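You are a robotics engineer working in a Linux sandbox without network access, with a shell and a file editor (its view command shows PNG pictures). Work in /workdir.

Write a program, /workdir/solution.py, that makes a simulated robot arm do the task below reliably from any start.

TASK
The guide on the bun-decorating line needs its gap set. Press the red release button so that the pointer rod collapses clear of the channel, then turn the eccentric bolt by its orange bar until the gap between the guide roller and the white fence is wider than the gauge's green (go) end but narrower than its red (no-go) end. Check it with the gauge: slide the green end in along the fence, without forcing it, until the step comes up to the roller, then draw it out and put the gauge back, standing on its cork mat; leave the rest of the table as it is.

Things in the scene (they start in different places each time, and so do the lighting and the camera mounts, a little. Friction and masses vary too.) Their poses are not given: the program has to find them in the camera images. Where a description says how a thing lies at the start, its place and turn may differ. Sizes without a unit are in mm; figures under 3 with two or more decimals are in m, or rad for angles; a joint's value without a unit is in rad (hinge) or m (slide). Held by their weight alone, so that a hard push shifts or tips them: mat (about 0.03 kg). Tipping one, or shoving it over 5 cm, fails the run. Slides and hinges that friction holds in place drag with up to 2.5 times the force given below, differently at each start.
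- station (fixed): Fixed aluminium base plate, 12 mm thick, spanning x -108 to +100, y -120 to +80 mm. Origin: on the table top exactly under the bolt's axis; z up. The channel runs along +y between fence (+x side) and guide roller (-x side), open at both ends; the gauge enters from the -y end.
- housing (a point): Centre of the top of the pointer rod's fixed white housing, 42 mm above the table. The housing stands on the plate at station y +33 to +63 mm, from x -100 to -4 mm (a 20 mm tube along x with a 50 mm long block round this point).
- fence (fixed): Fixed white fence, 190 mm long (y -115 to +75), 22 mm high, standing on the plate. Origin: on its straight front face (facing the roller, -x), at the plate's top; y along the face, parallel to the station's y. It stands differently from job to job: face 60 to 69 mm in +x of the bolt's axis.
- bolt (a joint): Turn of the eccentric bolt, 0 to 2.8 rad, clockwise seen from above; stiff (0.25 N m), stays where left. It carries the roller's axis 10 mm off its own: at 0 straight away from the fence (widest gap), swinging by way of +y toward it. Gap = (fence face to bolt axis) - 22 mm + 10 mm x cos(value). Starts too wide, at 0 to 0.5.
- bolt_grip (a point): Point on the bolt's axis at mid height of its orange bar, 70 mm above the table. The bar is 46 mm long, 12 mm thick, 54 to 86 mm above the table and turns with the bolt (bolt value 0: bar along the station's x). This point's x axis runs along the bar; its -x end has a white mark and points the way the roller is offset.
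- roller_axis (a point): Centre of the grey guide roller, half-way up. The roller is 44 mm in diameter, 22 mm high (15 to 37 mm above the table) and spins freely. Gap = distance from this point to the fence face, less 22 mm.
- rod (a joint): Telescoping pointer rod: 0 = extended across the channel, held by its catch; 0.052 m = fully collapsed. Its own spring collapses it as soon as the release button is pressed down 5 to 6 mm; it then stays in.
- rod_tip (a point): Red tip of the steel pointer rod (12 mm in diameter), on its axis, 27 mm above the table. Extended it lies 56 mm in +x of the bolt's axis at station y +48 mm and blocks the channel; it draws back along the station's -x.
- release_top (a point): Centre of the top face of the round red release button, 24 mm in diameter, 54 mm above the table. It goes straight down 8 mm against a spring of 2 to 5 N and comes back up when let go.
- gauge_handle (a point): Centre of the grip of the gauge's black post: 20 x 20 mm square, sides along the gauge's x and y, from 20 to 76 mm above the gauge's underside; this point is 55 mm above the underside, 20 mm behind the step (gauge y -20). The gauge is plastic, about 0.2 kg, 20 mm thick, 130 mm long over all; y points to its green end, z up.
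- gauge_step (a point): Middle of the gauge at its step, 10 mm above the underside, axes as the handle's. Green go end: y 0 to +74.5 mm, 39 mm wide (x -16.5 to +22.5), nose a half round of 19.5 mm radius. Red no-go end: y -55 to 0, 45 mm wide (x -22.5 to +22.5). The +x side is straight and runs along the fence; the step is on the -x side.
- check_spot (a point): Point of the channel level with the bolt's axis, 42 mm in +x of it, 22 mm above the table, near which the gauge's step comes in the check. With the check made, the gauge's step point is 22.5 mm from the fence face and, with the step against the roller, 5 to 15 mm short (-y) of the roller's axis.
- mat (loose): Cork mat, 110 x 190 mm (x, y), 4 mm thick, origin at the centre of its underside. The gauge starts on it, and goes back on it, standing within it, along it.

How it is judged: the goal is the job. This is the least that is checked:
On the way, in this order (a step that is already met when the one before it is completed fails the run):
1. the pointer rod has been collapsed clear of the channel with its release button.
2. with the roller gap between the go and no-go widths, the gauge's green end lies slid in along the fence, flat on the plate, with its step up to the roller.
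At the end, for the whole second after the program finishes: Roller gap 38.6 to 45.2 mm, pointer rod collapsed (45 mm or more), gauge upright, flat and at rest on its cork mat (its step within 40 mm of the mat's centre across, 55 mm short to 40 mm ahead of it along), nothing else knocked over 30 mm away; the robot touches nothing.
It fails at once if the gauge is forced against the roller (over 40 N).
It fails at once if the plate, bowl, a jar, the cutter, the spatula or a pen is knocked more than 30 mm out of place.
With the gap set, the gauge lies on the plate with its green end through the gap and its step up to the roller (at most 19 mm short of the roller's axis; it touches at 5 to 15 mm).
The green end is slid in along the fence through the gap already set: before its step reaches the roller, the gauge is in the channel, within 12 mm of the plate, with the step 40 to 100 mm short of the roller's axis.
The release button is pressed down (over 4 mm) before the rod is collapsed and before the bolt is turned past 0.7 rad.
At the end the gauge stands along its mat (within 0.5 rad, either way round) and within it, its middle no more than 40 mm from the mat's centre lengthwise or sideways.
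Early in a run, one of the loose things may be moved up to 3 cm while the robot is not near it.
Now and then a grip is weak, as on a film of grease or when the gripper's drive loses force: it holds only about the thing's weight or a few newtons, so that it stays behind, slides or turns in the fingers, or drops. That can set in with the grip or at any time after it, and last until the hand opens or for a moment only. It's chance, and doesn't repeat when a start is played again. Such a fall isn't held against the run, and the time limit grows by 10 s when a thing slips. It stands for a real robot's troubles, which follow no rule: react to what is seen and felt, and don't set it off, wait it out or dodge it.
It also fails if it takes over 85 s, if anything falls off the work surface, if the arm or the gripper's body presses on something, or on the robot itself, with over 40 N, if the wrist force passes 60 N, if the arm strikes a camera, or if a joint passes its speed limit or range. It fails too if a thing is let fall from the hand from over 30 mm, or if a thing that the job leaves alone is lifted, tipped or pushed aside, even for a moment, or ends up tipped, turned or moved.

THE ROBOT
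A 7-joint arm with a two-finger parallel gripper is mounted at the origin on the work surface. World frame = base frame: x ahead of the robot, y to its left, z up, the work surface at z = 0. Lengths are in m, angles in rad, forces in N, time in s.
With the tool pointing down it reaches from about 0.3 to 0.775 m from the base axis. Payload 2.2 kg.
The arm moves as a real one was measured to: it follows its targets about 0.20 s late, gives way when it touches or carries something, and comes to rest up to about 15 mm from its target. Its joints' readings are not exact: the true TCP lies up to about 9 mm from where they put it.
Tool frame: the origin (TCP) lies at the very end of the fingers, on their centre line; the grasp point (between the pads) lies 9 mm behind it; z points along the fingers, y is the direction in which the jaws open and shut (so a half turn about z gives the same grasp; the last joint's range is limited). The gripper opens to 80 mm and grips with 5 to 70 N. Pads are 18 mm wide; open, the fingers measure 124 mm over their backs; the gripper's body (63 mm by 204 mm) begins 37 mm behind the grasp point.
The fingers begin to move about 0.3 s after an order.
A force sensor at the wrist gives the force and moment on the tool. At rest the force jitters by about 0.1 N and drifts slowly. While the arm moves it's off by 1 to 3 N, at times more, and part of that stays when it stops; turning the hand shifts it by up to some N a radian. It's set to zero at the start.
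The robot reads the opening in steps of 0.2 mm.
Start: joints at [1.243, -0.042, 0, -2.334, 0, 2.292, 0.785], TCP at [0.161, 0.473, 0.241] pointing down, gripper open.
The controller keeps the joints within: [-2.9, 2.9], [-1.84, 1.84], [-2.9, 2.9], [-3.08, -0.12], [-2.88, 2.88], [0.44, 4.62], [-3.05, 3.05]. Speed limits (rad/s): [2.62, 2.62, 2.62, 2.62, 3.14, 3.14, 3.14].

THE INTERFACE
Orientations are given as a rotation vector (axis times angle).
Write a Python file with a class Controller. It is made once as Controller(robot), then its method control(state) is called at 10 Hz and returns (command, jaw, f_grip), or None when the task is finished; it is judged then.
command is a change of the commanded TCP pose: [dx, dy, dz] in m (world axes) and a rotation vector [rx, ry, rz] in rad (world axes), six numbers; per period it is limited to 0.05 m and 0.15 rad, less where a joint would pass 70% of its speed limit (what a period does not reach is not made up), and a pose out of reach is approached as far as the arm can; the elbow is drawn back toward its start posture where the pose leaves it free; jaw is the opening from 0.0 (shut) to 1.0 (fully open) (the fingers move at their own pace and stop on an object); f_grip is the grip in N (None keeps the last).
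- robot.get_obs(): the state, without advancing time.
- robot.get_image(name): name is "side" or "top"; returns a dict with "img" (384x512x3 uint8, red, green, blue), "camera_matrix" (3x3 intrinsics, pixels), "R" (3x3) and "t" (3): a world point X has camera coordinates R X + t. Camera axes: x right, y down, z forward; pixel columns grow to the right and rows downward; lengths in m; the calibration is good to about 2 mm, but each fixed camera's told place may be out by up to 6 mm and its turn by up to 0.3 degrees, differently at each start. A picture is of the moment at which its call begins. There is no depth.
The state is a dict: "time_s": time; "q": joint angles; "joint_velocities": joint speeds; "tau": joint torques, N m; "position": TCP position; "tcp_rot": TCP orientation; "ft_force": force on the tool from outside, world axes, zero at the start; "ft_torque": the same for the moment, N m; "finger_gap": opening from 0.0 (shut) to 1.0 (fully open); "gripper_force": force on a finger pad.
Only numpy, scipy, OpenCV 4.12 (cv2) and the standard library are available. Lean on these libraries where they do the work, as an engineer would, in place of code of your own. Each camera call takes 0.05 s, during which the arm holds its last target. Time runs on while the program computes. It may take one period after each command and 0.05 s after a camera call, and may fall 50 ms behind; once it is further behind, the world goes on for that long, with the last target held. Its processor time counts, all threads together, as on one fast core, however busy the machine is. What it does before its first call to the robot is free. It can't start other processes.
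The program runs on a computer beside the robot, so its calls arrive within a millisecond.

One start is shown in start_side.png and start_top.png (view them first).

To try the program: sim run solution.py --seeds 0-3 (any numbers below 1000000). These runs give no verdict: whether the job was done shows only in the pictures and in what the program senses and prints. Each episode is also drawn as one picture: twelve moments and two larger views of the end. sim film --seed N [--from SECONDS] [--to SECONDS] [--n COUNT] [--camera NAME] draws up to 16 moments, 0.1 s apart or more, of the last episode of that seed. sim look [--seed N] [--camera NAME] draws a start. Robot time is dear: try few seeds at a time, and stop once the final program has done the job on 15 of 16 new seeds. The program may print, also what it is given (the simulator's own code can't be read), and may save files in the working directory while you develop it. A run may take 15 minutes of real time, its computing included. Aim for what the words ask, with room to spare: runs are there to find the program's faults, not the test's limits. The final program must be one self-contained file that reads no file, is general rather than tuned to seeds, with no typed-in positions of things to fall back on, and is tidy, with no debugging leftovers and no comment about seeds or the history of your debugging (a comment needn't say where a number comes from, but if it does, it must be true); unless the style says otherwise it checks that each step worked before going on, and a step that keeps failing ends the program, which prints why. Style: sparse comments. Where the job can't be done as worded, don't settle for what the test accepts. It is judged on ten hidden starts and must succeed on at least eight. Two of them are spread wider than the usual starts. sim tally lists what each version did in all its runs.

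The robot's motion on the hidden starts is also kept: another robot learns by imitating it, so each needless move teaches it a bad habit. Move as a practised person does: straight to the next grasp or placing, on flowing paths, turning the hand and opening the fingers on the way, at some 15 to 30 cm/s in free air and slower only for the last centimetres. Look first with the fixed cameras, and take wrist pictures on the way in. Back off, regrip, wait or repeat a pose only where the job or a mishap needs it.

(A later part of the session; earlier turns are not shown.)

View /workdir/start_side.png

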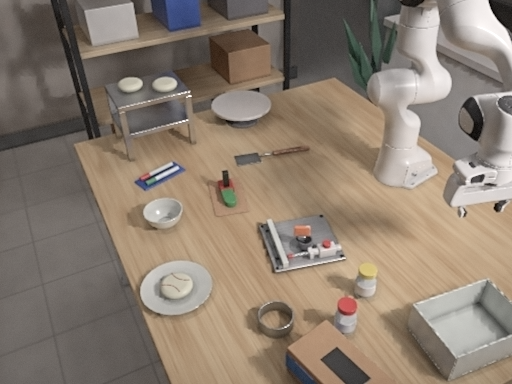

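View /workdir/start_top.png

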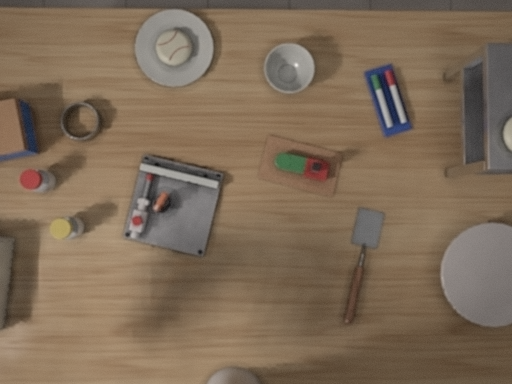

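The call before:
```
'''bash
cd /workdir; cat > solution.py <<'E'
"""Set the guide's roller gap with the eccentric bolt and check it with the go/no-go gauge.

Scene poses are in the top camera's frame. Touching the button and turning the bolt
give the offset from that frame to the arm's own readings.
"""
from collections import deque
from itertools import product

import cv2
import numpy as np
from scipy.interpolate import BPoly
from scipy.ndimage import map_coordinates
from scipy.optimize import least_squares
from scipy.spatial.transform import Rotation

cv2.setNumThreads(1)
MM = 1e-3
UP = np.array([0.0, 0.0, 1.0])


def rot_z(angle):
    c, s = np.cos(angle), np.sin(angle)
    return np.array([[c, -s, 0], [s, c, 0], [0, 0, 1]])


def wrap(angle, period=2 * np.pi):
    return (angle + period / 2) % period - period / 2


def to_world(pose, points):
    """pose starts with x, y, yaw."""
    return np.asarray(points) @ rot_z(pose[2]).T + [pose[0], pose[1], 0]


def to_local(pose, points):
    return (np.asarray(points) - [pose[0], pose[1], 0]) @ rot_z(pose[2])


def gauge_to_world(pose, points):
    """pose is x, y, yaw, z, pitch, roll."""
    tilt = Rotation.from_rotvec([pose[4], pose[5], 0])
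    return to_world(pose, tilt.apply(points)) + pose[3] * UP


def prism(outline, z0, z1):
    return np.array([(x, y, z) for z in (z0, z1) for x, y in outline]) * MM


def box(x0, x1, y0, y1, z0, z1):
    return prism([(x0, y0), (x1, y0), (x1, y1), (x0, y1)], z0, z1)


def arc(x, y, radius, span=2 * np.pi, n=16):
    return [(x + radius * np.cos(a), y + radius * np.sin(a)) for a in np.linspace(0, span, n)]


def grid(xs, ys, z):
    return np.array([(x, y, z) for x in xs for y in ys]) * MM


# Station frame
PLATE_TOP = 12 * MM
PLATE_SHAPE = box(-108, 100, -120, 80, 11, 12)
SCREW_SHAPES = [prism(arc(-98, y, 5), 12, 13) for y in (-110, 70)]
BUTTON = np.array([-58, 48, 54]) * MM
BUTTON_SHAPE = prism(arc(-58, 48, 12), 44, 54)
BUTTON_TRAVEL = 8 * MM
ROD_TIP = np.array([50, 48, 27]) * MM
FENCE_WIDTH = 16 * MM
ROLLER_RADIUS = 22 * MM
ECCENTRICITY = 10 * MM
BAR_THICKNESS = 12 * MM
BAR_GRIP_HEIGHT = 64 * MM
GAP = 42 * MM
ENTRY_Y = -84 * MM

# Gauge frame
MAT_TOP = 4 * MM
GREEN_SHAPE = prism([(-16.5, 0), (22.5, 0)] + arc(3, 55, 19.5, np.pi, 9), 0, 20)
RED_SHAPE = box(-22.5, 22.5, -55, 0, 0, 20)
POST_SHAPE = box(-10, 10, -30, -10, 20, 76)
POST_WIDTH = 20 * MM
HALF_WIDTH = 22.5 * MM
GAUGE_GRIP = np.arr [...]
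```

```text
seed 2: ran (32.52 s, 0.07 s of it while the program computed)
  peaks : {'wrist_N': 20.34, 'joint_speed': 0.49}
    Mishap: the gauge has shifted in the fingers
    Done: gap set and checked, gauge back on its mat.
seed 2 drawn, picture: /workdir/pics/film_16_2.png
1 run
fence 0.06519212036584324 [ 505.   104.9 -203.3]
0.0 collapse_rod/hop/follow [-413.2  287.1  240.8] e [ 0.2 -0.2 -0.1] 0.01 tr [ 0.  0. -0.] F [0. 0. 0.] tl [-1.  0.] 79.9 0
0.4 collapse_rod/hop/follow [-413.2  287.   240.8] e [ 5.4 -3.6 -1.8] 0.05 tr [ 0. -0. -0.] F [-0.2 -0.1  0.1] tl [-1.  0.] 79.9 0
0.6 collapse_rod/hop/follow [-412.4  286.   239.8] e [ 21.1 -13.7  -6.2] 0.11 tr [ 0.9 -0.4 -0.1] F [-0.4  0.3  0.2] tl [-3.  1.] 73.8 0
0.8 collapse_rod/hop/follow [-401.6  279.6  234.4] e [ 40.3 -27.4 -10.5] 0.16 tr [ 2.7 -1.6  0.3] F [-0.6 -0.3 -0.1] tl [-13.   5.] 54.5 0
1.0 collapse_rod/hop/follow [-373.9  265.5  224. ] e [ 54.9 -41.8 -13.9] 0.19 tr [ 3.8 -4.   1.6] F [-0.9  0.4  1.1] tl [-16.  10.] 34.7 0
1.2 collapse_rod/hop/follow [-332.2  239.9  212. ] e [ 64.  -50.4 -18.4] 0.22 tr [ 3.3 -6.7  3. ] F [-0.6 -0.1  0.2] tl [-13.  12.] 14.8 0
1.4 collapse_rod/hop/follow [-281.9  204.1  198.6] e [ 67.9 -51.2 -22.7] 0.23 tr [ 1.6 -8.2  3.7] F [-0.3 -0.4 -1.2] tl [-8. 10.] 8.2 0
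1.6 collapse_rod/hop/follow [-230.   163.1  184.4] e [ 68.1 -45.2 -25.5] 0.22 tr [-0.  -7.7  3.1] F [-0.5  0.5 -0.2] tl [1. 7.] 8.0 0
1.8 collapse_rod/hop/follow [-181.3  122.7  172.4] e [ 63.7 -34.6 -27.9] 0.19 tr [ 0.1 -4.9  0.3] F [ 0.7 -0.9 -0.5] tl [10. -0.] 8.0 0
2.0 collapse_rod/hop/follow [-139.5   87.8  156.4] e [ 54.6 -21.6 -22.6] 0.15 tr [ 2.2 -0.8 -3. ] F [ 0.1 -0.   0.1] tl [10. -7.] 8.0 0
2.2 collapse_rod/hop/follow [-104.5   64.7  141.5] e [ 38.8 -11.5 -14. ] 0.11 tr [ 5.   3.1 -5.1] F [-0.2 -0.1  0.1] tl [ 9. -6.] 8.0 0
2.4 collapse_rod/hop/follow [-76.   51.3 130.3] e [ 17.4  -2.9 -10.6] 0.06 tr [ 7.3  6.2 -5.8] F [ 0.1 -0.  -0. ] tl [ 1. -5.] 8.0 0
2.6 collapse_rod/hop/follow [-60.6  48.  121.6] e [  2.6   0.  -24.4] 0.01 tr [ 7.6  7.5 -5.5] F [ 0.4 -0.3  0.6] tl [-4. -3.] 8.0 0
2.8 collapse_rod/hop/follow [-56.8  50.  106.9] e [ -1.2  -2.  -32.6] -0.01 tr [ 7.1  7.  -5.7] F [-0.   0.6 -0.1] tl [-2. -3.] 8.0 0
3.0 collapse_rod/hop/follow [-58.1  50.9  83.1] e [  0.1  -2.9 -17.1] -0.01 tr [ 6.9  5.8 -6.4] F [ 0.  -0.2  0.3] tl [-4.  0.] 8.0 0
3.2 collapse_rod/feel [-58.2  49.6  64.1] e [ 0.2 -1.6 -6.1] -0.01 tr [ 7.1  4.9 -5.2] F [ 0.5  0.  -0. ] tl [-8.  4.] 8.0 0
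3.4 collapse_rod/feel [-56.9  48.9  56.8] e [-1.1 -0.9 -6.8] -0.01 tr [ 6.7  4.4 -3.2] F [-0.6 -0.6  3. ] tl [-7.  4.] 8.0 1
3.6 collapse_rod/feel [-56.9  48.9  54.7] e [ -1.1  -0.9 -12.7] -0.00 tr [ 6.2  4.  -3.4] F [-1.7 -1.   4.3] tl [-1.  4.] 8.0 2
3.8 collapse_rod/feel [-56.8  48.9  50.2] e [ -1.2  -0.9 -16.2] -0.00 tr [ 5.7  3.6 -5.5] F [-1.7 -0.8  5.1] tl [3. 2.] 8.0 2
4.0 set_gap/hop/follow [-56.6  48.9  46. ] e [-1.4 -0.9  1.7] 0.00 tr [5.1 3.2 0. ] F [-7.4 -4.1 18.3] tl [8. 1.] 8.0 9
4.3 set_gap/hop/follow [-56.4  49.   46.4] e [-1.6 -1.  25.4] 0.00 tr [4.4 2.8 0.2] F [-3.1 -1.8  4.5] tl [9. 1.] 8.0 2
4.5 set_gap/hop/follow [-54.3  51.6  53.8] e [  4.1 -10.   50.3] -0.01 tr [3.1 1.6 2.9] F [-1.   1.7  0.6] tl [11. -8.] 14.1 1
4.7 set_gap/hop/follow [-49.7  52.1  80.4] e [ 27.5 -33.7  31.6] -0.01 tr [ 1.4 -1.4  6.4] F [-0.3  1.1  0.5] tl [ 11. -12.] 33.6 0
4.9 set_gap/hop/follow [-32.7  34.4 109.1] e [ 31.2 -33.1   1.5] 0.01 tr [ 0.9 -4.9  8.4] F [-0.3  0.7  0.9] tl [ 13. -16.] 52.0 0
5.1 set_gap/hop/follow [-10.    4.4 118.6] e [ 10.   -4.4 -26.5] 0.02 tr [ 1.6 -5.1  5.8] F [ 0.5 -0.9  0. ] tl [ 11. -16.] 54.0 0
5.3 set_gap/hop/follow [ -3.2  -9.9 112.4] e [  3.2   9.9 -43.6] 0.02 tr [ 2.6 -1.6  2.3] F [ 0.5 -0.7  0.8] tl [ 6. -6.] 54.0 0
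5.5 set_gap/hop/follow [-6.  -6.8 88.5] e [  6.    6.8 -24.5] 0.00 tr [ 5.   1.9 -1.2] F [-0.2 -0.2 -0.1] tl [-4. 10.] 54.0 0
5.7 set_gap/turn_bar/close [-5.4 -1.8 67.1] e [ 5.4  1.8 -3.1] -0.01 tr [ 7.6  3.2 -3.3] F [ 0.  -0.1 -1. ] tl [-10.  15.] 54.0 0
5.9 set_gap/turn_bar/close [-0.9  0.7 61.2] e [ 0.9 -0.7  2.8] -0.01 tr [ 8.5  3.1 -2.4] F [-0.  -0.4 -0.2] tl [-9. 13.] 54.0 0
6.1 set_gap/turn_bar/close [ 2.3  1.2 62.1] e [-2.3 -1.2  1.9] -0.00 tr [ 7.8  2.6 -1.4] F [-0.2  0.1  0.2] tl [-5.  9.] 38.3 0
6.3 set_gap/turn_bar/close [ 0.8 -5.2 61.2] e [-0.8  5.2  2.8] 0.01 tr [ 7.1  3.8 -0.3] F [-10.3  -8.9  10.4] tl [-5. 15.] 18.7 6
6.5 set_gap/turn_bar/follow [-0.8 -8.  61.3] e [0.8 8.  2.7] -0.03 tr [ 7.1  3.8 -0.3] F [-5.  -6.7  4.6] tl [-4. 17.] 11.6 69
6.7 set_gap/turn_bar/follow [-0.7 -8.1 61.3] e [0.7 8.1 2.7] -0.15 tr [ 7.1  3.8 -0.3] F [-5.7 -6.1  4.4] tl [-3. 17.] 11.6 69
6.9 set_gap/turn_bar/follow [-0.7 -8.1 61.4] e [0.7 8.1 2.6] -0.28 tr [ 7.1  3.8 -0.3] F [-7.3 -7.2  6.4] tl [-3. 17.] 11.6 69
7.1 set_gap/turn_bar/follow [-0.9 -8.4 61.4] e [0.9 8.4 2.6] -0.35 tr [ 7.1  3.8 -0.3] F [-7.6 -6.4  4.9] tl [-4. 17.] 11.6 69
7.3 set_gap/turn_bar/follow [-1.1 -8.6 61.4] e [1.1 8.6 2.6] -0.36 tr [ 7.1  3.8 -0.3] F [-6.9 -7.1  4.6] tl [-2. 14.] 11.6 69
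7.5 set_gap/turn_bar/follow [-1.5 -8.8 61.5] e [1.5 8.8 2.5] -0.32 tr [ 7.1  3.8 -0.3] F [-5.1 -6.3  0.2] tl [-1.  9.] 11.6 69
7.7 set_gap/turn_bar/follow [-1.9 -8.9 61.5] e [1.9 8.9 2.5] -0.24 tr [ 7.1  3.8 -0.3] F [-4.9 -6.1 -0. ] tl [1. 5.] 11.6 69
7.9 set_gap/turn_bar/follow [-2.2 -8.9 61.5] e [2.2 8.9 2.5] -0.13 tr [ 7.1  3.8 -0.3] F [-6.1 -6.7  0.1] tl [1. 2.] 11.6 69
8.1 set_gap/turn_bar/open [-0.1 -1.8 61.5] e [0. 0. 0.] 0.00 tr [0. 0. 0.] F [-7.1 -6.5  2.5] tl [0. 1.] 11.6 70
8.3 set_gap/turn_bar/open [-0.4 -2.  61.3] e [0.3 0.2 0.2] 0.02 tr [0. 0. 0.] F [-3.5 -3.1  5.7] tl [ 1. -6.] 11.6 70
8.5 set_gap/turn_bar/open [-0.  -1.7 61.2] e [-0.1 -0.1  0.3] 0.02 tr [0. 0. 0.] F [ 0.7 -0.2 -0.1] tl [  4. -18.] 17.7 0
8.7 pick_gauge/hop/follow [-0.5 -0.5 60.6] e [ 0.4 -1.3 11.4] 0.00 tr [ 0.1 -0.5  0.4] F [ 0.1 -0.2 -0.2] tl [  5. -18.] 42.1 0
8.9 pick_gauge/hop/follow [ 0.3 -1.4 61.2] e [-0.3 -1.1 41. ] -0.02 tr [ 0.1 -0.8  2.3] F [-0.2 -0.3 -0.9] tl [  2. -19.] 53.7 0
9.1 pick_gauge/hop/follow [ 3.4 -0.8 77.7] e [ -2.3 -11.5  37.3] -0.10 tr [-1.2 -1.2  5.8] F [ 0.2 -0.2 -0.3] tl [  2. -25.] 54.0 0
9.3 pick_gauge/hop/follow [  6.1  -2.9 106.9] e [ -1.7 -36.6   8.1] -0.19 tr [-3.4 -3.3  8.7] F [0.1 0.4 0.9] tl [ 10. -25.] 54.0 0
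9.5 pick_gauge/hop/follow [  8.1 -23.8 118.8] e [  1.8 -60.9  -3.8] -0.25 tr [-5.7 -6.   7.6] F [-0.2  0.   0. ] tl [ 10. -22.] 54.0 0
9.7 pick_gauge/hop/follow [ 10.2 -66.9 117. ] e [  6.7 -76.   -2. ] -0.29 tr [-7.  -7.1  6.4] F [0.9 0.1 0.3] tl [  3. -10.] 54.0 0
9.9 pick_gauge/hop/follow [  14.6 -125.5  115.1] e [  9.9 -80.5  -0.1] -0.31 tr [-7.3 -6.1  6.2] F [-0.5 -0.6  0.1] tl [-5. -1.] 54.0 0
10.1 pick_gauge/hop/follow [  19.6 -190.6  115.9] e [ 12.  -74.2  -0.9] -0.30 tr [-6.7 -3.5  6. ] F [ 0.4 -1.  -0.7] tl [-13.   1.] 54.0 0
10.3 pick_gauge/hop/follow [  19.8 -250.8  118.5] e [ 17.3 -59.9  -3.5] -0.26 tr [-3.9 -0.6  4.8] F [ 0.1 -0.9 -0.8] tl [-14.  -4.] 54.0 0
10.5 pick_gauge/hop/follow [  23.3 -297.8  122.4] e [ 17.2 -40.9  -7.5] -0.20 tr [-0.5  0.7  1.9] F [ 0.2 -0.2  0.1] tl [ -9. -10.] 54.0 0
10.7 pick_gauge/hop/follow [  29.6 -330.   121.4] e [ 12.2 -19.1 -16.5] -0.12 tr [ 3.   0.9 -1.2] F [0.  0.1 0.2] tl [-6. -9.] 54.0 0
10.9 pick_gauge/hop/follow [  34.9 -347.2  114.1] e [  7.   -2.8 -38.1] -0.03 tr [ 6.2  1.5 -3.6] F [-0.1 -0.9  1.2] tl [-6. -3.] 54.0 0
11.1 pick_gauge/hop/follow [  37.4 -347.9   93. ] e [  4.5  -2.1 -41.9] 0.01 tr [ 8.4  1.  -6.2] F [-1.  -0.1  0.8] tl [ 6. 11.] 54.0 0
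11.3 pick_gauge/hop/follow [  39.7 -346.    61.4] e [  2.2  -3.9 -15.4] 0.02 tr [ 9.6 -0.6 -7.8] F [-0.6 -0.3 -0.2] tl [ 6. 18.] 54.0 0
11.6 pick_gauge/close [  42.2 -348.1   38.1] e [-0.4 -1.8  7.9] 0.02 tr [ 9.8 -1.8 -5.4] F [-0.2 -0.3 -0.8] tl [ 4. 22.] 54.0 0
11.8 pick_gauge/close [  45.6 -349.6   37.8] e [-3.8 -0.3  8.2] 0.02 tr [ 8.5 -2.1 -1.9] F [ 0.  -0.   0.4] tl [ 7. 13.] 54.0 0
12.0 pick_gauge/close [  47.5 -350.2   38.2] e [-5.7  0.2  7.8] 0.02 tr [ 6.2 -2.   1.6] F [-0.1 -0.1  0.2] tl [9. 6.] 38.3 0
12.2 nnel/set_down/hop/follow [  48.1 -351.2   39.3] e [-6.3  1.2  8.5] 0.01 tr [ 3.5 -1.7  4.7] F [-0.2  0.3 -2.4] tl [7. 4.] 19.5 45
12.4 nnel/set_down/hop/follow [  47.7 -351.9   39.4] e [-5.8  2.  30.7] 0.00 tr [ 0.9 -0.9  8. ] F [-0.2  0.  -3.3] tl [6. 6.] 19.5 45
12.6 nnel/set_down/hop/follow [  48.8 -353.2   49.9] e [-7.2 10.9 39.4] -0.02 tr [-2.   0.4 11.5] F [ 0.2 -0.4 -4.1] tl [-3. -3.] 19.5 45
12.8 nnel/set_down/hop/follow [  49.7 -349.9   76.6] e [-8.9 36.8 13.4] -0.02 tr [-5.5  2.3 14.8] F [ 0.5 -0.6 -2. ] tl [ -5. -13.] 19.5 45
13.0 nnel/set_down/hop/follow [  45.5 -331.3   93.4] e [-6.2 68.3 -3.4] -0.02 tr [-7.9  5.2 14.2] F [ 0.1 -1.9 -2. ] tl [ -0. -17.] 19.5 45
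13.2 nnel/set_down/hop/follow [  39.4 -284.9   93.9] e [-1.8 81.4 -3.9] -0.02 tr [-8.2  7.5 12.3] F [ 0.3 -0.9 -2.4] tl [ 8. -4.] 19.5 45
13.4 nnel/set_down/hop/follow [  34.9 -220.2   91.7] e [ 1.1 70.  -1.7] -0.02 tr [-7.1  6.5 11.3] F [ 0.3  0.1 -3.3] tl [13. 11.] 19.5 45
13.6 nnel/set_down/hop/follow [  31.2 -159.7   91.2] e [ 3.8 43.7 -1.2] -0.01 tr [-5.   3.3 10.8] F [-0.2  1.  -3.1] tl [11. 15.] 19.5 45
13.8 nnel/set_down/hop/follow [  26.9 -119.8   91.4] e [ 7.8 15.4 -4.7] -0.01 tr [-1.8  0.4 10.2] F [-0.2  1.  -3.2] tl [ 6. 13.] 19.5 45
14.0 nnel/set_down/hop/follow [  27.4 -107.3   92.6] e [  7.3   3.3 -21.3] 0.01 tr [ 1.9 -0.8  8.7] F [ 0.5 -0.1 -2.4] tl [1. 4.] 19.5 45
14.2 nnel/set_down/hop/follow [  27.7 -107.3   87. ] e [  7.    3.3 -25. ] 0.01 tr [5.  0.4 5.3] F [ 0.7 -0.1 -1.8] tl [0. 1.] 19.5 45
14.4 er_channel/set_down/feel [  28.1 -107.5   71.1] e [  6.6   3.5 -15.1] 0.01 tr [7.9 1.9 2.1] F [ 0.7 -0.5 -0.4] tl [-1.  3.] 19.5 45
14.6 er_channel/set_down/feel [  31.2 -106.5   59. ] e [ 3.5  2.5 -9. ] 0.00 tr [9.9 3.2 1.2] F [ 0.2 -0.1  0.1] tl [-2.  4.] 19.5 45
14.8 er_channel/set_down/feel [  34.5 -104.7   51.3] e [ 0.2  0.7 -7.3] 0.00 tr [10.3  3.7  1.4] F [ 0.3 -0.1  0. ] tl [-2.  3.] 19.5 45
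15.0 recover/feel [  37.  -103.7   47.1] e [ 0.  0. -4.] 0.00 tr [0. 0. 0.] F [-1.3 -0.7  2.4] tl [-3. -1.] 19.5 45
15.2 recover/open [  37.9 -103.2   47. ] e [-0.9 -0.5  0. ] -0.00 tr [-0.4 -0.2 -0. ] F [-1.1 -0.9  3.3] tl [-2. -5.] 19.5 45
15.4 recover/open [  37.9 -103.3   46.8] e [-1.  -0.4  0.2] -0.00 tr [-0.8 -0.4  0.1] F [-1.  -0.3  4.1] tl [-3. -8.] 19.5 45
15.6 recover/open [  37.5 -103.4   46.6] e [-0.5 -0.3  0.4] -0.00 tr [-1.1 -0.5  0.2] F [-0.4  0.2  0.3] tl [-3. -7.] 25.6 0
15.8 recover/hop/follow [  36.9 -103.5   46.2] e [ 0.1 -0.1  1.8] -0.00 tr [-1.1 -0.6  0.6] F [-0.3  0.   0.2] tl [-2. -6.] 44.9 0
16.0 recover/hop/follow [  36.8 -103.6   46.2] e [ 0.1 -0.1 20.2] -0.00 tr [-1.1 -0.6  1.2] F [-0.1 -0.2 -0. ] tl [-2. -6.] 53.9 0
16.2 recover/hop/follow [  38.3 -103.4   49.7] e [-1.4 -0.3 59.7] 0.00 tr [-1.4 -0.7  3.9] F [-0.3 -0.3 -1.1] tl [ -2. -10.] 54.0 0
16.4 recover/hop/follow [  41.2 -102.4   77.1] e [-6.2  3.  81.4] 0.02 tr [-2.9 -1.1  7.5] F [ 0.1 -0.4 -0.6] tl [ -0. -10.] 54.0 0
16.6 recover/hop/follow [  41.9 -100.   130.8] e [-17.   22.   59.2] 0.07 tr [-5.5 -1.6 11. ] F [ 0.7 -1.5  0.3] tl [  4. -10.] 54.0 0
16.8 recover/hop/follow [ 34.3 -87.7 182. ] e [-28.8  50.9  14.5] 0.13 tr [-8.  -1.3 11.4] F [-0.4 -1.6  1.3] tl [  6. -12.] 54.0 0
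17.0 recover/hop/follow [ 16.7 -53.7 205.6] e [-36.3  70.1  -9.1] 0.15 tr [-10.1  -0.3   7.9] F [ 1.  -1.1  0.9] tl [  8. -11.] 54.0 0
17.2 recover/hop/follow [-12.1  -1.7 203. ] e [-32.   70.2  -6.5] 0.13 tr [-10.2  -0.4   4.7] F [-1.3 -0.8  0.1] tl [8. 2.] 54.0 0
17.4 recover/hop/follow [-43.1  52.  200. ] e [-19.3  55.4  -3.4] 0.09 tr [-7.5 -1.1  3. ] F [ 0.1  2.  -0.1] tl [ 6. 10.] 54.0 0
17.6 recover/hop/follow [-69.4  92.5 199.7] e [-1.8 33.6 -3.2] 0.06 tr [-3.9 -1.2  1.6] F [-0.2  0.9 -0. ] tl [1. 9.] 54.0 0
17.8 recover/hop/follow [-81.2 115.6 199.1] e [ 8.6 13.3 -2.6] 0.02 tr [-0.6  0.1  0.3] F [-0.8  0.1 -0.7] tl [-2.  6.] 54.0 0
18.0 pick_gauge/hop/follow [-80.4 124.8 197. ] e [ 9.6  0.1 -1.8] -0.02 tr [ 2.7  1.7 -0.2] F [-0.2 -0.4  0.3] tl [-3.  5.] 54.0 0
18.2 pick_gauge/hop/follow [-76.2 124.  195.4] e [ 15.  -20.5  -7.6] -0.06 tr [ 5.1  3.  -0.1] F [0.  0.3 0.3] tl [-3.  7.] 54.0 0
18.4 pick_gauge/hop/follow [-66.6 112.8 191.9] e [ 23.9 -50.8 -18.5] -0.11 tr [ 6.3  3.  -0.4] F [-0.7  0.4  0.1] tl [-4.  9.] 54.0 0
18.6 pick_gauge/hop/follow [-46.8  84.3 182.2] e [ 28.  -75.9 -27.3] -0.13 tr [ 5.6  0.3 -1.9] F [-0.7  0.5  0.4] tl [-5.  6.] 54.0 0
18.8 pick_gauge/hop/follow [-22.7  33.  163.6] e [ 27.2 -76.8 -26.7] -0.12 tr [ 3.7 -2.5 -3. ] F [0.3 0.9 0.2] tl [-8.  4.] 54.0 0
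19.0 pick_gauge/hop/follow [ -0.1 -26.7 143.5] e [ 21.6 -55.3 -19.7] -0.09 tr [ 1.9 -2.8 -3.3] F [ 0.3 -0.3 -1. ] tl [-14.   2.] 54.0 0
19.2 pick_gauge/hop/follow [ 16.  -75.4 127. ] e [ 13.3 -24.1 -15.1] -0.06 tr [ 1.4 -0.5 -2.9] F [ 0.3 -1.3 -0.2] tl [-18.   1.] 54.0 0
19.4 pick_gauge/hop/follow [  22.4 -100.1  115.1] e [  8.   -1.5 -29.5] -0.02 tr [ 2.9  2.4 -2.4] F [-0.  -1.1 -0.4] tl [-13.   1.] 54.0 0
19.6 pick_gauge/hop/follow [  24.4 -103.7   99.2] e [  5.9   2.  -39.3] -0.00 tr [ 5.4  3.9 -3.4] F [-0.4 -0.9  0.4] tl [-9. -3.] 54.0 0
19.8 pick_gauge/hop/follow [  25.2 -101.    72.7] e [  5.1  -0.6 -18.7] 0.00 tr [ 7.7  4.  -5.4] F [ 0.  -0.3 -0. ] tl [-7. -1.] 54.0 0
20.1 pick_gauge/close [ 28.5 -99.9  49.7] e [ 1.8 -1.8  4.3] 0.00 tr [ 9.   3.2 -4.4] F [-0.1 -0.2 -0.3] tl [-7.  5.] 54.0 0
20.3 pick_gauge/close [  32.6 -100.4   48.5] e [-2.2 -1.2  5.5] 0.00 tr [ 8.5  2.6 -1.7] F [-0.2  0.1 -0.1] tl [-6.  2.] 54.0 0
20.5 pick_gauge/close [  34.7 -100.8   49.6] e [-4.4 -0.9  4.4] 0.00 tr [6.7 2.2 0.3] F [-0.1 -0.1 -0. ] tl [-4. -2.] 38.3 0
20.7 nnel/set_down/hop/follow [  34.9 -101.1   49.6] e [-4.6 -0.5  6.1] 0.00 tr [4.7 1.9 2.2] F [-0.7  0.   0.4] tl [-2. -2.] 19.6 45
20.9 nnel/set_down/hop/follow [  34.9 -101.1   49.7] e [-4.6 -0.5 26.7] 0.00 tr [2.7 1.7 4.4] F [-0.  -0.6 -2.5] tl [-1. -2.] 19.6 45
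21.1 nnel/set_down/hop/follow [  36.3 -100.3   55.4] e [-4.8 -2.  34.5] -0.01 tr [0.3 1.2 8. ] F [-0.4  0.2 -3.5] tl [ 0. -6.] 19.6 45
21.3 nnel/set_down/hop/follow [ 38.7 -99.5  76.7] e [-5.  -3.9 13.3] -0.02 tr [-2.9  0.3 11.5] F [-0.3  0.3 -2.4] tl [ 4. -9.] 19.6 45
21.5 nnel/set_down/hop/follow [  37.5 -101.3   90.3] e [-2.8 -2.7 -4.6] -0.02 tr [-5.4 -0.6 12.2] F [-0.3 -0.3 -2.2] tl [  6. -11.] 19.6 45
21.7 nnel/set_down/hop/follow [  34.  -104.1   90.8] e [  0.7   0.1 -20.7] -0.02 tr [-5.8 -0.7 11. ] F [-0.3 -0.2 -2.1] tl [ 6. -6.] 19.6 45
21.9 nnel/set_down/hop/follow [  27.8 -106.1   84.8] e [  6.9   2.1 -22.8] -0.02 tr [-3.5  0.   8. ] F [ 0.  -0.8 -2.2] tl [6. 9.] 19.6 45
22.1 er_channel/set_down/feel [  25.5 -106.8   72.7] e [  9.2   2.8 -16.7] -0.01 tr [-0.1  1.1  4.5] F [ 0.8  0.2 -0.2] tl [ 5. 14.] 19.6 45
22.3 er_channel/set_down/feel [  24.8 -106.6   61.5] e [  9.9   2.6 -11.5] -0.00 tr [3.3 2.1 2.5] F [-0.   0.3 -0.5] tl [ 3. 13.] 19.6 45
22.5 er_channel/set_down/feel [  27.  -105.6   53.4] e [ 7.7  1.6 -9.4] -0.00 tr [6.7 2.9 1.7] F [ 0.1  0.3 -0.8] tl [ 2. 10.] 19.6 45
22.7 enter_channel/feel [  31.8 -104.2   49.6] e [5.4 0.2 0. ] 0.00 tr [8.6 3.1 1.9] F [-0.7  0.4  4.1] tl [2. 2.] 19.6 45
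22.9 enter_channel/feel [  36.3 -103.5   49.8] e [ 5.9 -0.5 -0.1] 0.00 tr [8.7 3.  1.5] F [-0.   0.6  0. ] tl [ 2. -4.] 19.6 45
23.1 enter_channel/feel [  41.4 -103.3   49.8] e [ 5.8 -0.7 -0.2] 0.00 tr [ 8.3  2.7 -0. ] F [-0.6  0.7  0.9] tl [ 2. -9.] 19.6 45
23.3 enter_channel/feel [  46.8 -103.2   50. ] e [ 5.3 -0.8 -0.4] 0.01 tr [ 7.7  2.4 -0.5] F [-0.4  0.5  2.4] tl [  2. -15.] 19.6 45
23.5 enter_channel/feel [  48.3 -103.2   49.9] e [ 8.9 -0.8 -0.3] 0.01 tr [ 8.1  2.  -0.1] F [-4.2 -0.   4.2] tl [ 3. -8.] 19.6 45
23.7 slide_in/line/follow [  48.5 -103.2   50. ] e [-0.1  1.3 -0.4] 0.01 tr [6.4 1.7 0.8] F [-5.7 -0.   4.5] tl [4. 1.] 19.6 45
23.9 slide_in/line/follow [  48.5 -103.1   50. ] e [-0.1 11.8 -0.3] 0.01 tr [5.4 1.6 1.3] F [-3.7 -1.3  3.5] tl [5. 2.] 19.6 45
24.1 slide_in/line/follow [ 48.  -99.2  49.9] e [ 0.4 26.5 -0.3] 0.00 tr [6.7 3.  0.1] F [ 0.2 -0.5  0.6] tl [6. 2.] 19.6 45
24.3 slide_in/line/follow [ 48.1 -84.6  50. ] e [ 0.3 32.3 -0.4] -0.00 tr [ 7.9  5.2 -0.9] F [-1.1 -0.9  1.7] tl [ 8. -1.] 19.6 45
24.5 slide_in/line/follow [ 48.2 -62.2  50. ] e [ 0.2 25.1 -0.4] -0.00 tr [ 8.4  6.8 -0.7] F [-1.5 -1.1  3.8] tl [ 7. -7.] 19.6 45
24.7 slide_in/line/follow [ 48.3 -41.2  50. ] e [ 0.1 11.4 -0.4] -0.00 tr [ 9.   6.7 -0.6] F [-1.7 -0.9  3. ] tl [ 6. -8.] 19.6 45
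24.9 slide_in/feel [ 48.5 -29.9  49.9] e [-0.1  2.8 -0.3] -0.00 tr [ 9.1  5.8 -0.2] F [-2.3 -0.8  4. ] tl [ 4. -4.] 19.6 45
25.1 slide_in/feel [ 48.7 -28.   50. ] e [-0.3  4.5 -0.4] 0.00 tr [8.9 5.4 0.2] F [-3.  -1.4  3.6] tl [ 3. -1.] 19.6 45
25.3 slide_in/feel [ 48.7 -26.8  50. ] e [-0.3  6.9 -0.4] 0.00 tr [8.9 6.1 0.3] F [-2.5 -1.3  3.1] tl [2. 1.] 19.6 45
25.5 slide_in/feel [ 48.7 -22.6  50. ] e [-0.3  6.3 -0.4] 0.00 tr [8.6 6.9 0.4] F [-3.1 -1.1  3.2] tl [2. 1.] 19.6 45
25.7 slide_in/wait [ 48.7 -20.6  50. ] e [-0.3  0.  -0.4] 0.00 tr [8.6 6.  1. ] F [-2.6 -3.3  3.6] tl [1. 2.] 19.6 45
25.9 slide_in/wait [ 48.7 -20.6  50. ] e [-0.3  0.1 -0.4] 0.00 tr [8.6 5.8 1.2] F [-2.4 -2.8  3.5] tl [0. 2.] 19.6 45
26.1 draw_out/line/follow [ 48.7 -20.6  50. ] e [-0.1 -9.4  0.3] 0.00 tr [ 0. -0.  0.] F [-2.9 -3.   1.3] tl [0. 2.] 19.6 45
26.3 draw_out/line/follow [ 48.6 -21.3  49.9] e [ -0.5 -42.1   1.3] 0.00 tr [ 0.  -1.4  0.1] F [-2.9  2.   4. ] tl [0. 2.] 19.6 45
26.5 draw_out/line/follow [ 48.6 -36.1  49.9] e [ -0.9 -54.5   2.1] 0.01 tr [-0.5 -5.   0.5] F [-3.4  3.6  4.7] tl [-1.  7.] 19.6 45
26.7 draw_out/line/follow [ 48.5 -74.1  49.9] e [ -0.8 -19.9   2.1] 0.01 tr [-1.  -8.6  1.2] F [-2.6  1.6  3.8] tl [-3. 12.] 19.6 45
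26.9 back/set_down/hop/follow [ 48.3 -97.9  49.8] e [-0.6  3.9 12.3] 0.01 tr [-1.2 -7.7  2.1] F [-1.6 -0.   1.4] tl [-4. 10.] 19.6 45
27.1 back/set_down/hop/follow [  48.4 -100.1   50.7] e [-0.8  3.9 35. ] 0.01 tr [-1.5 -5.   4.5] F [-0.8 -0.3 -3.5] tl [-4.  6.] 19.6 45
27.3 back/set_down/hop/follow [  48.5 -100.    61.3] e [ -1.2 -14.3  28.7] 0.01 tr [-1.9 -2.8  8. ] F [-2.1  0.2 -4.2] tl [-3.  1.] 19.6 45
27.5 back/set_down/hop/follow [  49.8 -103.6   81. ] e [ -3.2 -51.2   9. ] -0.00 tr [-2.6 -3.4 11.5] F [-0.1  1.  -2.5] tl [-3. -9.] 19.6 45
27.7 back/set_down/hop/follow [  50.7 -133.7   89.8] e [ -5.2 -77.7   0.2] -0.00 tr [-4.2 -6.2 12.2] F [-0.   0.8 -2.5] tl [ -8. -14.] 19.6 45
27.9 back/set_down/hop/follow [  48.6 -192.1   90.5] e [ -4.2 -78.9  -0.5] -0.00 tr [-5.6 -6.7 12. ] F [-0.9 -0.  -3.3] tl [-16.  -7.] 19.6 45
28.1 back/set_down/hop/follow [  44.2 -257.9   90.5] e [ -0.6 -60.9  -0.5] 0.00 tr [-5.8 -3.9 11.8] F [ 0.3 -1.5 -2.4] tl [-18.  -2.] 19.6 45
28.3 back/set_down/hop/follow [  35.8 -310.9   91. ] e [  7.3 -34.6  -1.1] 0.00 tr [-3.4 -0.1 11.4] F [-0.1 -1.  -2.7] tl [-15.  -0.] 19.6 45
28.5 back/set_down/hop/follow [  32.5 -341.2   94.6] e [ 10.5 -10.7 -13.8] 0.00 tr [-0.3  2.   9.8] F [-0.1 -1.2 -3. ] tl [-10.  -2.] 19.6 45
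28.7 back/set_down/hop/follow [  33.8 -351.    94.1] e [  9.2  -1.  -32.3] -0.00 tr [3.2 2.6 6.4] F [ 0.3 -0.9 -1.9] tl [-8. -2.] 19.6 45
28.9 back/set_down/hop/follow [  34.4 -348.    78.6] e [  8.6  -4.  -24.6] -0.01 tr [7.  1.3 2.9] F [ 0.3  0.3 -2.7] tl [ 3. 12.] 19.6 45
29.1 put_back/set_down/feel [  37.4 -346.7   59.1] e [  5.6  -5.3 -11.1] -0.01 tr [ 9.8 -1.   0.6] F [ 0.6 -0.5 -0.2] tl [ 7. 18.] 19.6 45
29.3 put_back/set_down/feel [  41.5 -349.5   48.4] e [ 1.4 -2.4 -6.4] -0.00 tr [10.9 -2.5  1. ] F [ 0.3 -0.5  0.5] tl [ 6. 16.] 19.6 45
29.5 put_back/set_down/feel [  44.3 -352.1   42.4] e [-1.3  0.1 -6.4] 0.00 tr [10.5 -2.7  1.8] F [ 0.6 -0.6  0.7] tl [ 5. 11.] 19.6 45
29.7 put_back/open [  46.3 -352.7   42. ] e [-3.3  0.8  0. ] 0.00 tr [ 9.2 -2.3  0. ] F [-1.4  0.3  5.8] tl [3. 4.] 19.6 45
29.9 put_back/open [  46.9 -352.9   42. ] e [-3.9  0.9  0. ] 0.00 tr [ 7.5 -2.   0. ] F [-1.7  0.2  6.5] tl [ 4. -0.] 19.6 45
30.1 put_back/open [  47.1 -352.6   42. ] e [-4.2  0.6  0. ] 0.00 tr [ 5.7 -1.6  0. ] F [ 0.1 -0.3  3.2] tl [ 5. -1.] 25.8 0
30.3 put_back/line/follow [  47.3 -352.6   42. ] e [-4.3  0.7 14.3] 0.00 tr [ 3.8 -1.3  0.1] F [-0.1 -0.3  3.4] tl [ 6. -3.] 45.1 0
30.5 put_back/line/follow [  47.9 -353.    43.3] e [-4.9  1.  54.9] 0.00 tr [ 1.8 -1.   2. ] F [-0.4 -0.6  2.2] tl [ 5. -5.] 53.9 0
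30.7 put_back/line/follow [  53.4 -353.5   66.3] e [-10.4   1.6  50.7] 0.00 tr [-1.8 -0.2  5.6] F [-0.3 -0.4  2.7] tl [  3. -18.] 54.0 0
30.9 put_back/wait [  55.2 -353.   106.8] e [-12.2   1.   10.3] -0.00 tr [-5.6  0.7  8.5] F [ 0.3 -0.5  4.8] tl [  4. -26.] 54.0 0
31.1  [  48.3 -351.6  122.4] e [-5.3 -0.4 -5.4] -0.01 tr [-7.4  0.8  8. ] F [ 0.2 -0.1  3.5] tl [  4. -24.] 54.0 0
```

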